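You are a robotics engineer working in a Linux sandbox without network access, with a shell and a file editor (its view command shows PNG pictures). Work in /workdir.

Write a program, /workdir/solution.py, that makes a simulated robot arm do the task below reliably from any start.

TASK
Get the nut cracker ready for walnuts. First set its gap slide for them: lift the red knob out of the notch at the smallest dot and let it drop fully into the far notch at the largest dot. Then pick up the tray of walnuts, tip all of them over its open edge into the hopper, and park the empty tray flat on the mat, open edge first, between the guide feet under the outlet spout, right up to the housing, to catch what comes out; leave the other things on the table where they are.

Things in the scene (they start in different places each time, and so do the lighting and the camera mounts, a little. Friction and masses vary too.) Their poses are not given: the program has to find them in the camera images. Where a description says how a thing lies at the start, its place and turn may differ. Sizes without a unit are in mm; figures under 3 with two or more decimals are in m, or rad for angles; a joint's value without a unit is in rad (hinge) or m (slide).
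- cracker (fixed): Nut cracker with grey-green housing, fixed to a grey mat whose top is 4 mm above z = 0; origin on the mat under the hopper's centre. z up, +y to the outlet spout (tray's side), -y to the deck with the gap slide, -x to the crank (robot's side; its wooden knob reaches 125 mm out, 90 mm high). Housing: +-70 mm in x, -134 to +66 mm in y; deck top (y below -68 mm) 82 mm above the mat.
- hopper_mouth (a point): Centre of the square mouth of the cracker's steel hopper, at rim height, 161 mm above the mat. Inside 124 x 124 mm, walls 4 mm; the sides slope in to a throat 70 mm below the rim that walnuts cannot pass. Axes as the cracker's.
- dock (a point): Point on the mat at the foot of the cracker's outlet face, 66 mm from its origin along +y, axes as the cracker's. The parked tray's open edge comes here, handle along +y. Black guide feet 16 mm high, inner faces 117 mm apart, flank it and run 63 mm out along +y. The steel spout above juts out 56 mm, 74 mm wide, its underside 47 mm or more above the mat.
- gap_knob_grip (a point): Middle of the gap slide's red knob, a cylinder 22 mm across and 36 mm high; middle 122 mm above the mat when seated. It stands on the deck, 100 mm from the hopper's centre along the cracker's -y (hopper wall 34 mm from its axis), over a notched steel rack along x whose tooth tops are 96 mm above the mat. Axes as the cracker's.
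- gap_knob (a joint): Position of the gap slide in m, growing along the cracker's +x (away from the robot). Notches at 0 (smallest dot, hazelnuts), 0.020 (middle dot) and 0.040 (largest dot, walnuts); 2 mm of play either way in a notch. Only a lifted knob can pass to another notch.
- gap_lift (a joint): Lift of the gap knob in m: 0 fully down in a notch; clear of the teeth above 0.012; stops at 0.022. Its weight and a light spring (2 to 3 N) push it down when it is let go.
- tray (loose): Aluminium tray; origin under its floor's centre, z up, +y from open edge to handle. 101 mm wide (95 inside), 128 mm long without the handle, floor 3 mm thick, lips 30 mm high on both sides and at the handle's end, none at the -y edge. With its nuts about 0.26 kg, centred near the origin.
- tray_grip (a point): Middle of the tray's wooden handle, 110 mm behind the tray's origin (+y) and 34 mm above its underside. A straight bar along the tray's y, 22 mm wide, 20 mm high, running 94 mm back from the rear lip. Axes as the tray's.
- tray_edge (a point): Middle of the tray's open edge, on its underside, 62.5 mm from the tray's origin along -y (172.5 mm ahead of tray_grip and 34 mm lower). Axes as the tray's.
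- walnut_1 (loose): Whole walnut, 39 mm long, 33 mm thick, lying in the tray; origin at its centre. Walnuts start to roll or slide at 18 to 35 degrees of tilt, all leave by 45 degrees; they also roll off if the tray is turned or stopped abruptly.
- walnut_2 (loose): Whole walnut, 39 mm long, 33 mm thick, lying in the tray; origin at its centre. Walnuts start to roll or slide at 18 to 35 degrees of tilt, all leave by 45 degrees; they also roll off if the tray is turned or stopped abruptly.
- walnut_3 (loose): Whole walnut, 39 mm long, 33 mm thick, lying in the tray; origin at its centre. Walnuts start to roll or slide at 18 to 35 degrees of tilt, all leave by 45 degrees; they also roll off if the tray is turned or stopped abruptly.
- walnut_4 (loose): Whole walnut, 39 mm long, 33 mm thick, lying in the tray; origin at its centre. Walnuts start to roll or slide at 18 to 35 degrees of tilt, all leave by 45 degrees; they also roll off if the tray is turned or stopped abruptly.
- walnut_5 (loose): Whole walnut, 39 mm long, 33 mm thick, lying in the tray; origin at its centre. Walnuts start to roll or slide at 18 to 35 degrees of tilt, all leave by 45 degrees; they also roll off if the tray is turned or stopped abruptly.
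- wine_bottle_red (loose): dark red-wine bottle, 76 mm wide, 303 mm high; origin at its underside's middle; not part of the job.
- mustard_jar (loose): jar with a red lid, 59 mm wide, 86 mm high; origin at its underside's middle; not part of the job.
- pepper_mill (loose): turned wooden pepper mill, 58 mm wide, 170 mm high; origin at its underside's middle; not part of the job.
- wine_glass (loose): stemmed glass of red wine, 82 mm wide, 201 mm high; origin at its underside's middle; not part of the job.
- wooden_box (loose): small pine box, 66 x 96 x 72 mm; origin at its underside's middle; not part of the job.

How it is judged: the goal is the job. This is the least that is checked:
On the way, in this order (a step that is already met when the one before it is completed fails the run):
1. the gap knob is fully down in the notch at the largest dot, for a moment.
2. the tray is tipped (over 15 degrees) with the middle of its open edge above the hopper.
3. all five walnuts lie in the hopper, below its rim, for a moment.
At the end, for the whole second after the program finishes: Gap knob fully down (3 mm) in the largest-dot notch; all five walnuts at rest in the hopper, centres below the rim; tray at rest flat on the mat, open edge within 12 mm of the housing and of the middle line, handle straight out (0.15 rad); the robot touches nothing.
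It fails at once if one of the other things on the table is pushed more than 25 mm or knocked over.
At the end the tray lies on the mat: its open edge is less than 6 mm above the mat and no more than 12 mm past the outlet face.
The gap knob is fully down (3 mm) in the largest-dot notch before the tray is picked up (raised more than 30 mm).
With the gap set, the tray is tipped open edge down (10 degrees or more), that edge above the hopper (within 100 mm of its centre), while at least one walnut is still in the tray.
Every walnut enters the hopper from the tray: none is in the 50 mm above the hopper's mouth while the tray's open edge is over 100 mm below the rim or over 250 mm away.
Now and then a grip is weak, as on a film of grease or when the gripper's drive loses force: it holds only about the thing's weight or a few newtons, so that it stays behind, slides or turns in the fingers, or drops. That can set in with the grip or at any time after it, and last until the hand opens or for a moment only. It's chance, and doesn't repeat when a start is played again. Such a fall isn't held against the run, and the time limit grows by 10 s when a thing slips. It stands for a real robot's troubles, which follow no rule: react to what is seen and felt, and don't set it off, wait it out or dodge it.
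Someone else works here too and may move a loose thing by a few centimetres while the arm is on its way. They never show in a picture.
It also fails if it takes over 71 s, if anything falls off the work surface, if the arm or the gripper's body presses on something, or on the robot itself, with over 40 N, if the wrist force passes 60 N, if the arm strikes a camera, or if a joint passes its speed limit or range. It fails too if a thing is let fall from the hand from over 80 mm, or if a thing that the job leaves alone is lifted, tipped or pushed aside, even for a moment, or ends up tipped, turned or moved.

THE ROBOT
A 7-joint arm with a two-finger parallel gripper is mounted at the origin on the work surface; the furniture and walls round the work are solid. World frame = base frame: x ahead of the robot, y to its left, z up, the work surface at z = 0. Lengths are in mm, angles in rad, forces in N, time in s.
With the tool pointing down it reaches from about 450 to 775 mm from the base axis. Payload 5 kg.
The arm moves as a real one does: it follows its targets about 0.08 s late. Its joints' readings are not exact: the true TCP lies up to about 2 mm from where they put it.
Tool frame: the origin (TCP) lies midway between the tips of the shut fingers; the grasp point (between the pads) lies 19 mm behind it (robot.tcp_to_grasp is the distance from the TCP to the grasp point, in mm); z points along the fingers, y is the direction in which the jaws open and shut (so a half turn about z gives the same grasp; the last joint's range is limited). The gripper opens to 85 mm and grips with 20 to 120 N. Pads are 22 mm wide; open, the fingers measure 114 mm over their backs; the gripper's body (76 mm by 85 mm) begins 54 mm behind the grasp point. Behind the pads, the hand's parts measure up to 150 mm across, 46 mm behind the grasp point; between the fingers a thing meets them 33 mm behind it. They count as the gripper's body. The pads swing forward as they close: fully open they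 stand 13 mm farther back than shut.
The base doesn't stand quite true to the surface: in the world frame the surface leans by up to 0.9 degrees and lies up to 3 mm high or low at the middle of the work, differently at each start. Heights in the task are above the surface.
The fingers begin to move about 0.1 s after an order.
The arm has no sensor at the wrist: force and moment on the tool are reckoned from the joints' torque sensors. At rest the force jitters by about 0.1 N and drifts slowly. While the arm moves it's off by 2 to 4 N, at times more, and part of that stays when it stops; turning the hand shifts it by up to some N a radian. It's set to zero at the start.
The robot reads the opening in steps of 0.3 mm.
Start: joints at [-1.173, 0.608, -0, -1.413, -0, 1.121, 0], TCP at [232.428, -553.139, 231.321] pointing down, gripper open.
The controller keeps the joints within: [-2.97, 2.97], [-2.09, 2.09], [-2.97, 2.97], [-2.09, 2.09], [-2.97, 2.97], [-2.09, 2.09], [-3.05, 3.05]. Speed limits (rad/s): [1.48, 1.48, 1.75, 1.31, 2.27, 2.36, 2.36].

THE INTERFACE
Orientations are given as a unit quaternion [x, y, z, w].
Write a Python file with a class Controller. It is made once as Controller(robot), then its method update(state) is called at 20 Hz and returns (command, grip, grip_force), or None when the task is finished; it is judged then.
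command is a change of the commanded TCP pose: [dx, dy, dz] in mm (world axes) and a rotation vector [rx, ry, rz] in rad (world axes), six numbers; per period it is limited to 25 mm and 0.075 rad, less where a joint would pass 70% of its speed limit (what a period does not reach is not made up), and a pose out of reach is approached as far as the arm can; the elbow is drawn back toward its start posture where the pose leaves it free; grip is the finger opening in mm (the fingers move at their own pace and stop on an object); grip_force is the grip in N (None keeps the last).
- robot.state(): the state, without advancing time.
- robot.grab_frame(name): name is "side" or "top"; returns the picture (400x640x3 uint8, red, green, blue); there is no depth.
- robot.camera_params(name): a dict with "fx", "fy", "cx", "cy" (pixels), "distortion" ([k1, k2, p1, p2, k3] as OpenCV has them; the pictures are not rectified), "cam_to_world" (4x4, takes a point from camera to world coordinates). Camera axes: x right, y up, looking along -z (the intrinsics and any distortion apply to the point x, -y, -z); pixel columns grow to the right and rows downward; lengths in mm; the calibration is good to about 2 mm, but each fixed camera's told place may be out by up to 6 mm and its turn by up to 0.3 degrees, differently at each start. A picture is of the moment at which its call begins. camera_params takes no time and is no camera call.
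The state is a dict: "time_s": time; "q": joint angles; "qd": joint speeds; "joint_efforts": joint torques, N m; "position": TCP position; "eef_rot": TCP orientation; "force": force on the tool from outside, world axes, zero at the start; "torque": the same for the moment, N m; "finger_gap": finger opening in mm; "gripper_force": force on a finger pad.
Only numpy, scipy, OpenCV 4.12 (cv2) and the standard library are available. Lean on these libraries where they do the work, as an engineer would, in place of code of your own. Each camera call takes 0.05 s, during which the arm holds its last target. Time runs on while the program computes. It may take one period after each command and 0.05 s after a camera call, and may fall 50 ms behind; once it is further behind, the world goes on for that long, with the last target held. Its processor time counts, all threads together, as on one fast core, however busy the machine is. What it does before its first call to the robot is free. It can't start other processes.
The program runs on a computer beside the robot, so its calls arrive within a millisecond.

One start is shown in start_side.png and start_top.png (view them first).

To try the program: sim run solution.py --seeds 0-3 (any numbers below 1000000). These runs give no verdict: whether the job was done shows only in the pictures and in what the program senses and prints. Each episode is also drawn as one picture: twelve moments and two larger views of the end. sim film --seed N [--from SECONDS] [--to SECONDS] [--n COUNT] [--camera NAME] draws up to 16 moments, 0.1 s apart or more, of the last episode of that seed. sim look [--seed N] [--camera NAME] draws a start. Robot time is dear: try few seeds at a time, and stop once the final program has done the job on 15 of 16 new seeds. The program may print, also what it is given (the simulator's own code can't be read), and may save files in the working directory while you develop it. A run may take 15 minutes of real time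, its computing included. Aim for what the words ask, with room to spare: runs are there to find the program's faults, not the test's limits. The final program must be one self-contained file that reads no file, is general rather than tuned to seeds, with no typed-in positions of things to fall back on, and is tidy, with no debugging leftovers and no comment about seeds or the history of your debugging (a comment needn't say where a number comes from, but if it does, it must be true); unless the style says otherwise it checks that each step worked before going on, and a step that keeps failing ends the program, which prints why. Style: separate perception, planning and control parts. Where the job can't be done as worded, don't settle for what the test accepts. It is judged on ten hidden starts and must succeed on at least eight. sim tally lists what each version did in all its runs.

View /workdir/start_side.png

View /workdir/start_top.png

```bash
cd /workdir; ls -la; sim --help; nproc; python3 -c "import cv2,scipy,numpy;print(cv2.__version__,scipy.__version__,numpy.__version__)"
```

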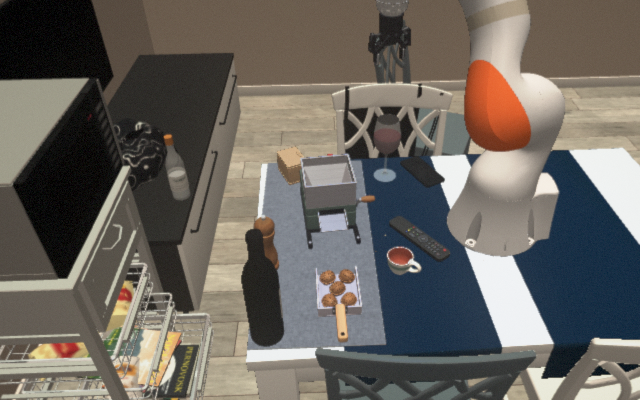

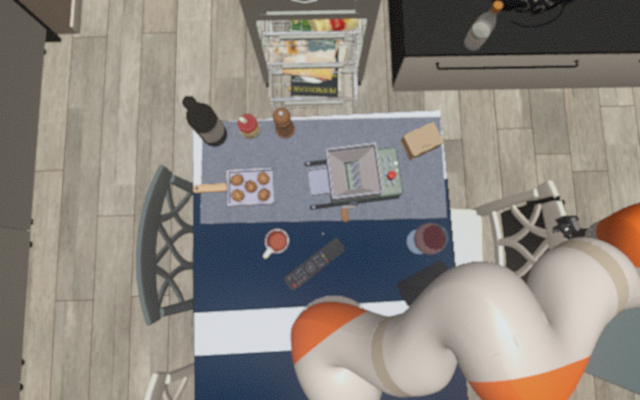

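```text
total 800
drwxr-xr-x  3 agent agent   4096 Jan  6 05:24 .
drwxr-xr-x 23 root  root    4096 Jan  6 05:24 ..
drwxr-xr-x  2 agent agent   4096 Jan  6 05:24 pics
-rw-r--r--  1 agent agent 420733 Jan  1  1970 start_side.png
-rw-r--r--  1 agent agent 384778 Jan  1  1970 start_top.png
usage: sim [-h] {run,look,film,tally} ...

positional arguments:
  {run,look,film,tally}

options:
  -h, --help            show this help message and exit
4
4.12.0 1.16.1 2.3.5
```

```bash
cd /workdir; sim run --help; sim look --help; sim film --help; ls pics; sim look --seed 1; ls pics; sim tally
```

```text
usage: sim run [-h] [--seeds SEEDS] [--film] program

positional arguments:
  program

options:
  -h, --help     show this help message and exit
  --seeds SEEDS
  --film
usage: sim look [-h] [--seed SEED] [--camera CAMERA]

options:
  -h, --help       show this help message and exit
  --seed SEED
  --camera CAMERA
usage: sim film [-h] [--seed SEED] [--from START] [--to STOP] [--n N]
                [--camera CAMERA]

options:
  -h, --help       show this help message and exit
  --seed SEED
  --from START
  --to STOP
  --n N
  --camera CAMERA
picture: /workdir/pics/look_1.png
look_1.png
no runs yet
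```

View /workdir/pics/look_1.png

```bash
cd /workdir; mkdir -p dev data; cat > dev/grab.py <<'E'
import numpy as np, cv2, pickle, os, time
class Controller:
    def __init__(s, robot):
        s.r=robot
        print([a for a in dir(robot) if not a.startswith('_')], robot.tcp_to_grasp)
    def update(s, st):
        d={}
        for c in ('top','side'):
            d[c]=[s.r.grab_frame(c) for _ in range(4)]
            d[c+'_p']=s.r.camera_params(c)
        d['st']=st
        n=len([f for f in os.listdir('/workdir/data') if f.startswith('s')])
        pickle.dump(d,open('/workdir/data/s%d.pkl'%n,'wb'))
        print(n, st, d['top_p'], d['side_p'])
        return None
E
sim run dev/grab.py --seeds 0-1; ls data
```

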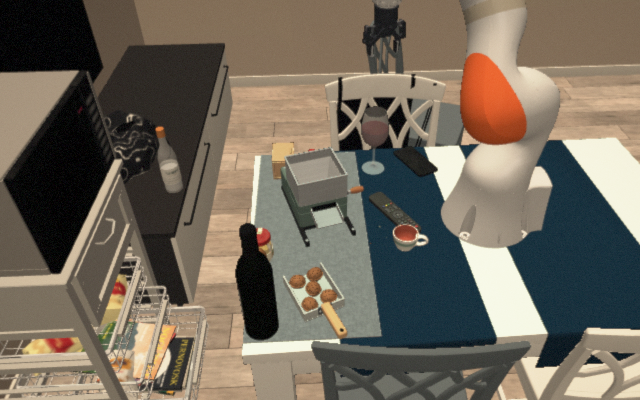

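```text
seed 0: ran (1.7 s)
  peaks (forces smoothed over 0.04 s; joint_speed as a share of its limit): {'wrist_N': 0.03, 'joint_speed': 0.0}
  printed:
    ['Unreachable', 'camera_params', 'grab_frame', 'state', 'tcp_to_grasp'] 18.700000000000003
    1 {'time_s': 0.0, 'q': array([-1.17300162e+00,  6.07799222e-01,  3.17960910e-06, -1.41319907e+00,
           -5.21035007e-08,  1.12059547e+00,  3.01253796e-06]), 'qd': array([-5.84676021e-04, -8.40771578e-05, -8.36779619e-04,  4.03017233e-04,
            3.83856271e-04,  1.24843787e-03, -5.88932644e-05]), 'joint_efforts': array([-1.83652149e-01, -5.78429485e+01, -5.72393347e-01,  2.39834395e+01,
           -6.52257888e-01, -1.72674603e-02,  2.55458235e-02]), 'position': array([ 232.42928499, -553.14013956,  231.32189539]), 'eef_rot': array([ 8.32882295e-01, -5.53450163e-01,  2.54197768e-08, -1.04498692e-06]), 'force': array([0., 0., 0.]), 'torque': array([-0.00190531, -0.00123242, -0.00286588]), 'gripper_force': 0.0, 'finger_gap': 85.544} {'fx': 489.9589222961986, 'fy': 489.9589222961986, 'cx': 323.01301643065307, 'cy': 184.95712358929603, 'distortion': array([-0.0201929,  0.       ,  0.       ,  0.       ,  0.       ]), 'cam_to_world': array([[ 2.59755073e-03,  9.84830102e-01, -1.73501939e-01,
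             2.17068837e+02],
           [-9.99978456e-01,  1.51218112e-03, -6.38755560e-03,
             4.29657289e+01],
           [-6.02829068e-03,  1.73514793e-01,  9.84812813e-01,
             1.41753318e+03],
           [ 0.00000000e+00,  0.00000000e+00,  0.00000000e+00,
             1.00000000e+00]])} {'fx': 522.9571189404685, 'fy': 522.9571189404685, 'cx': 332.58455964285764, 'cy': 196.36544563084973, 'distortion': array([0.00253479, 0.        , 0.        , 0.        , 0.        ]), 'cam_to_world': array([[-9.99304382e-01, -2.98137957e-02,  2.24028969e-02,
             4.55056962e+02],
           [ 3.61925802e-02, -6.30485514e-01,  7.75356766e-01,
             1.05231568e+03],
           [-8.99162628e-03,  7.75628232e-01,  6.31125975e-01,
             9.60909572e+02],
           [ 0.00000000e+00,  0.00000000e+00,  0.00000000e+00,
             1.00000000e+00]])}
seed 1: ran (1.7 s)
  peaks (forces smoothed over 0.04 s; joint_speed as a share of its limit): {'wrist_N': 0.03, 'joint_speed': 0.0}
  printed:
    ['Unreachable', 'camera_params', 'grab_frame', 'state', 'tcp_to_grasp'] 18.700000000000003
    0 {'time_s': 0.0, 'q': array([-1.17299963e+00,  6.07801090e-01,  3.99512943e-07, -1.41320103e+00,
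            6.77340068e-07,  1.12060093e+00, -7.73357733e-07]), 'qd': array([-6.11653684e-04,  5.44440914e-05,  6.36316352e-04,  3.99582971e-04,
            2.34656794e-04,  1.01359114e-05,  4.24318339e-04]), 'joint_efforts': array([ 6.79098475e-01, -5.79430718e+01, -1.51734302e-01,  2.39615901e+01,
           -5.89749154e-01,  3.50936929e-03,  2.52085292e-02]), 'position': array([ 232.4280332 , -553.13762622,  231.32006872]), 'eef_rot': array([ 8.32883175e-01, -5.53448838e-01, -4.09902731e-06, -3.22686760e-06]), 'force': array([0., 0., 0.]), 'torque': array([ 0.00282808, -0.00647052,  0.00191437]), 'gripper_force': 0.0, 'finger_gap': 85.544} {'fx': 489.9589222961986, 'fy': 489.9589222961986, 'cx': 323.01301643065307, 'cy': 184.95712358929603, 'distortion': array([-0.0201929,  0.       ,  0.       ,  0.       ,  0.       ]), 'cam_to_world': array([[-1.90511772e-02,  9.90356027e-01, -1.37229706e-01,
             2.34007440e+02],
           [-9.99806403e-01, -1.81951852e-02,  7.48946886e-03,
             4.52687985e+01],
           [ 4.92032070e-03,  1.37345822e-01,  9.90510937e-01,
             1.41267937e+03],
           [ 0.00000000e+00,  0.00000000e+00,  0.00000000e+00,
             1.00000000e+00]])} {'fx': 522.9571189404685, 'fy': 522.9571189404685, 'cx': 332.58455964285764, 'cy': 196.36544563084973, 'distortion': array([0.00253479, 0.        , 0.        , 0.        , 0.        ]), 'cam_to_world': array([[-9.98614838e-01, -2.81517466e-02,  4.44509317e-02,
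             4.84471760e+02],
           [ 5.22242461e-02, -6.33184208e-01,  7.72237261e-01,
             1.06609426e+03],
           [ 6.40580033e-03,  7.73489003e-01,  6.33777349e-01,
             9.71402264e+02],
           [ 0.00000000e+00,  0.00000000e+00,  0.00000000e+00,
             1.00000000e+00]])}
2 run
s0.pkl
s1.pkl
```

```bash
cd /workdir; mv data/s0.pkl data/t; mv data/s1.pkl data/s0.pkl; mv data/t data/s1.pkl; cat > dev/grab.py <<'E'
import numpy as np, pickle
class Controller:
    def __init__(s, robot):
        s.r=robot
    def update(s, st):
        d={}
        for c in ('top','side'):
            d[c]=[s.r.grab_frame(c) for _ in range(4)]
            d[c+'_p']=s.r.camera_params(c)
        d['st']=st
        n=int(d['top_p']['cam_to_world'][0,3]*1e4)
        pickle.dump(d,open('/workdir/data/k%d.pkl'%n,'wb'))
        print('KEY',n)
        return None
E
sim run dev/grab.py --seeds 2-19 > dev/log; python3 - <<'E'
import re,os
t=open('/workdir/dev/log').read()
for s,k in re.findall(r'seed (\d+):.*?KEY (\d+)',t,re.S): os.rename(f'/workdir/data/k{k}.pkl',f'/workdir/data/s{s}.pkl')
E
ls data pics
cat > dev/mont.py <<'E'
import pickle,cv2,numpy as np
for c,(x0,y0,x1,y1) in (('top',(150,70,490,300)),('side',(200,110,500,380))):
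    ims=[]
    for s in range(20):
        d=pickle.load(open(f'/workdir/data/s{s}.pkl','rb'))
        im=np.mean(d[c],0).astype(np.uint8)[y0:y1,x0:x1,::-1].copy()
        cv2.putText(im,str(s),(5,20),0,.7,(0,255,255),2);ims.append(im)
    cv2.imwrite(f'/workdir/dev/m_{c}.png',np.vstack([np.hstack(ims[i:i+5]) for i in range(0,20,5)]))
E
python3 dev/mont.py
```

View /workdir/dev/m_top.png

View /workdir/dev/m_side.png

```text
data:
s0.pkl
s1.pkl
s10.pkl
s11.pkl
s12.pkl
s13.pkl
s14.pkl
s15.pkl
s16.pkl
s17.pkl
s18.pkl
s19.pkl
s2.pkl
s3.pkl
s4.pkl
s5.pkl
s6.pkl
s7.pkl
s8.pkl
s9.pkl

pics:
look_1.png
```

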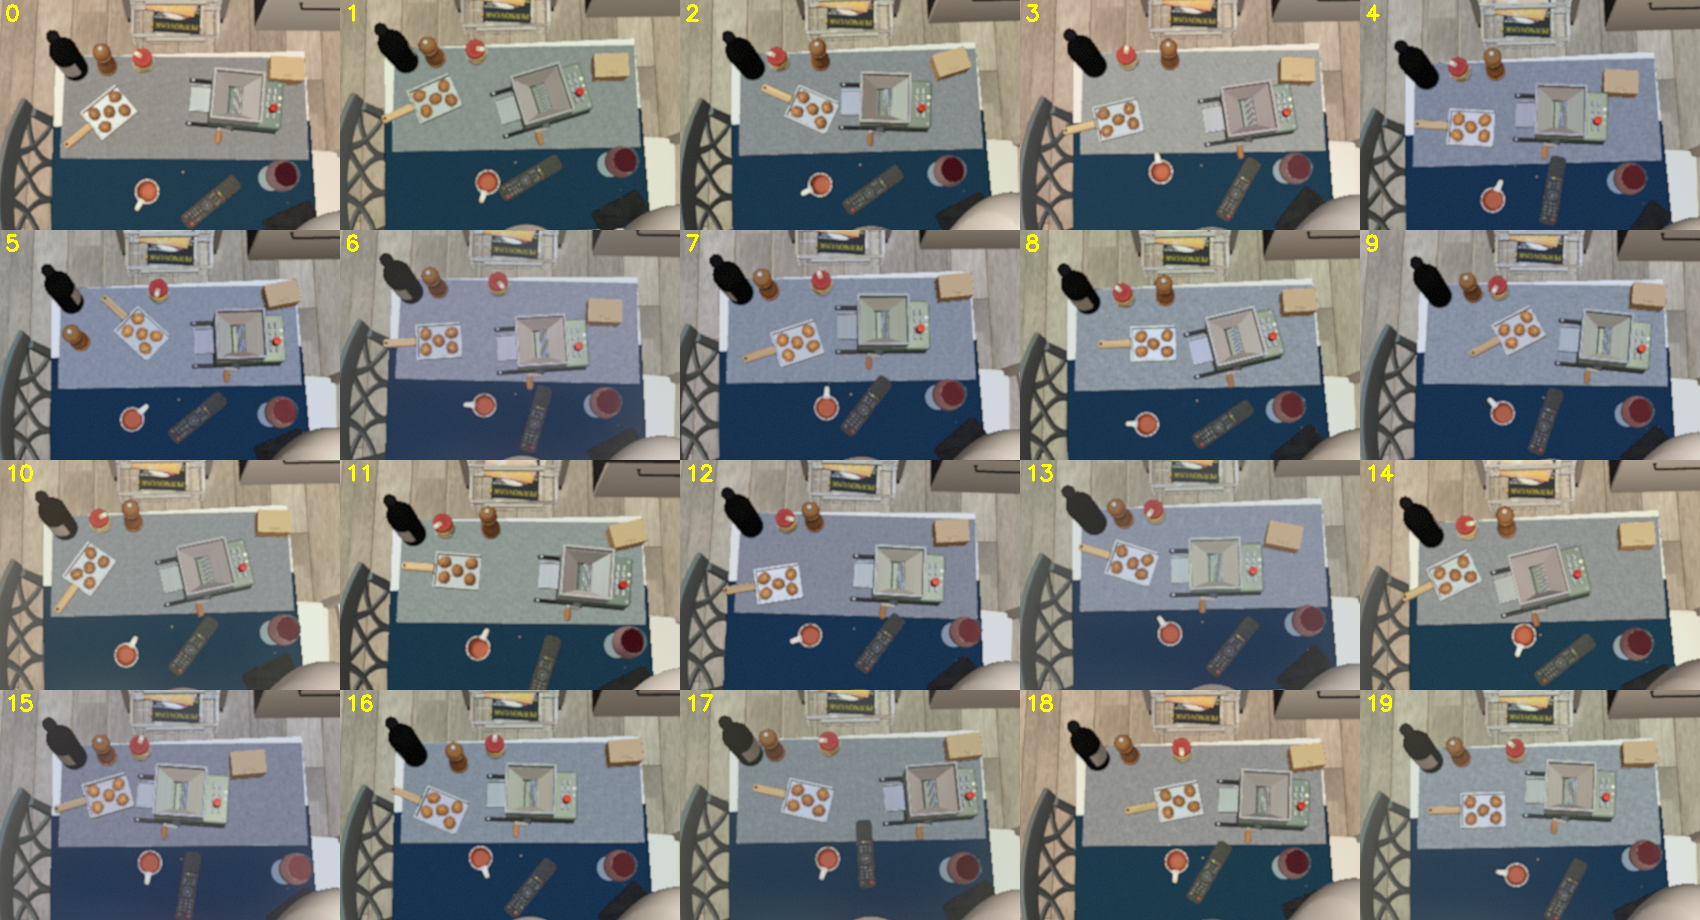

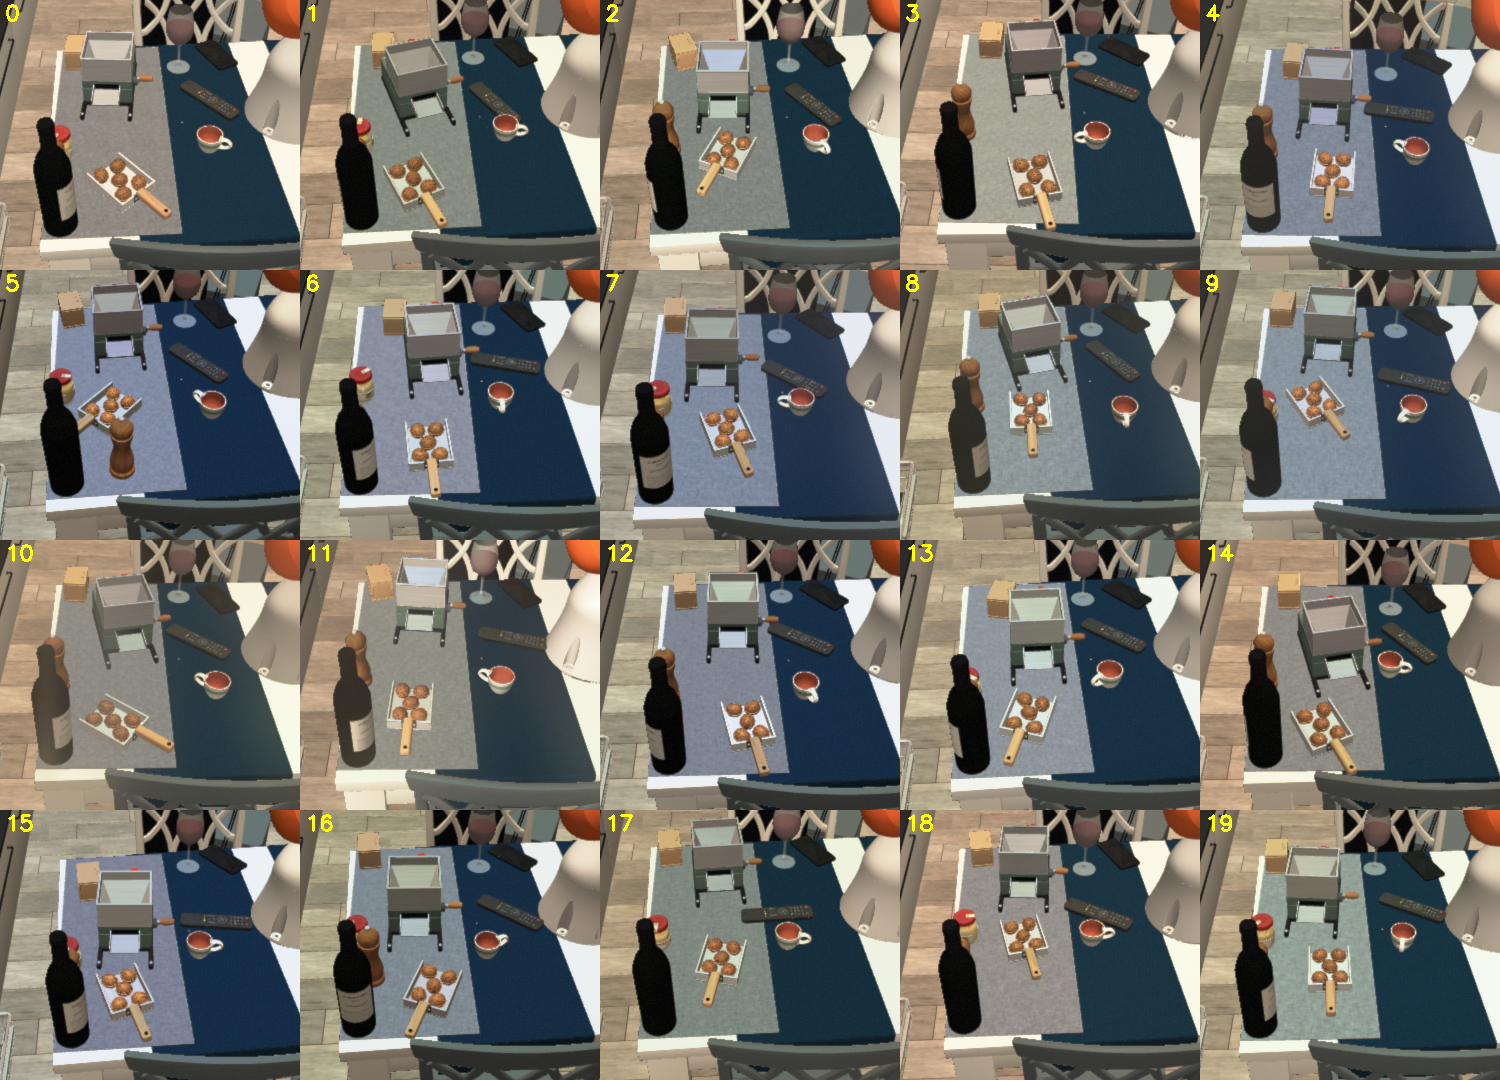

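```bash
cd /workdir; cat > dev/zoom.py <<'E'
import pickle,cv2,numpy as np,sys
s=int(sys.argv[1])
d=pickle.load(open(f'/workdir/data/s{s}.pkl','rb'))
t=np.mean(d['top'],0).astype(np.uint8)[90:250,170:470,::-1]
u=np.mean(d['side'],0).astype(np.uint8)[120:360,220:420,::-1]
cv2.imwrite('dev/z_top.png',cv2.resize(t,None,fx=6,fy=6,interpolation=cv2.INTER_CUBIC))
cv2.imwrite('dev/z_side.png',cv2.resize(u,None,fx=6,fy=6,interpolation=cv2.INTER_CUBIC))
print(np.std(np.array(d['top'],float),0).mean())
E
python3 dev/zoom.py 2
```

View /workdir/dev/z_top.png

View /workdir/dev/z_side.png

```text
1.4753352782627918
```

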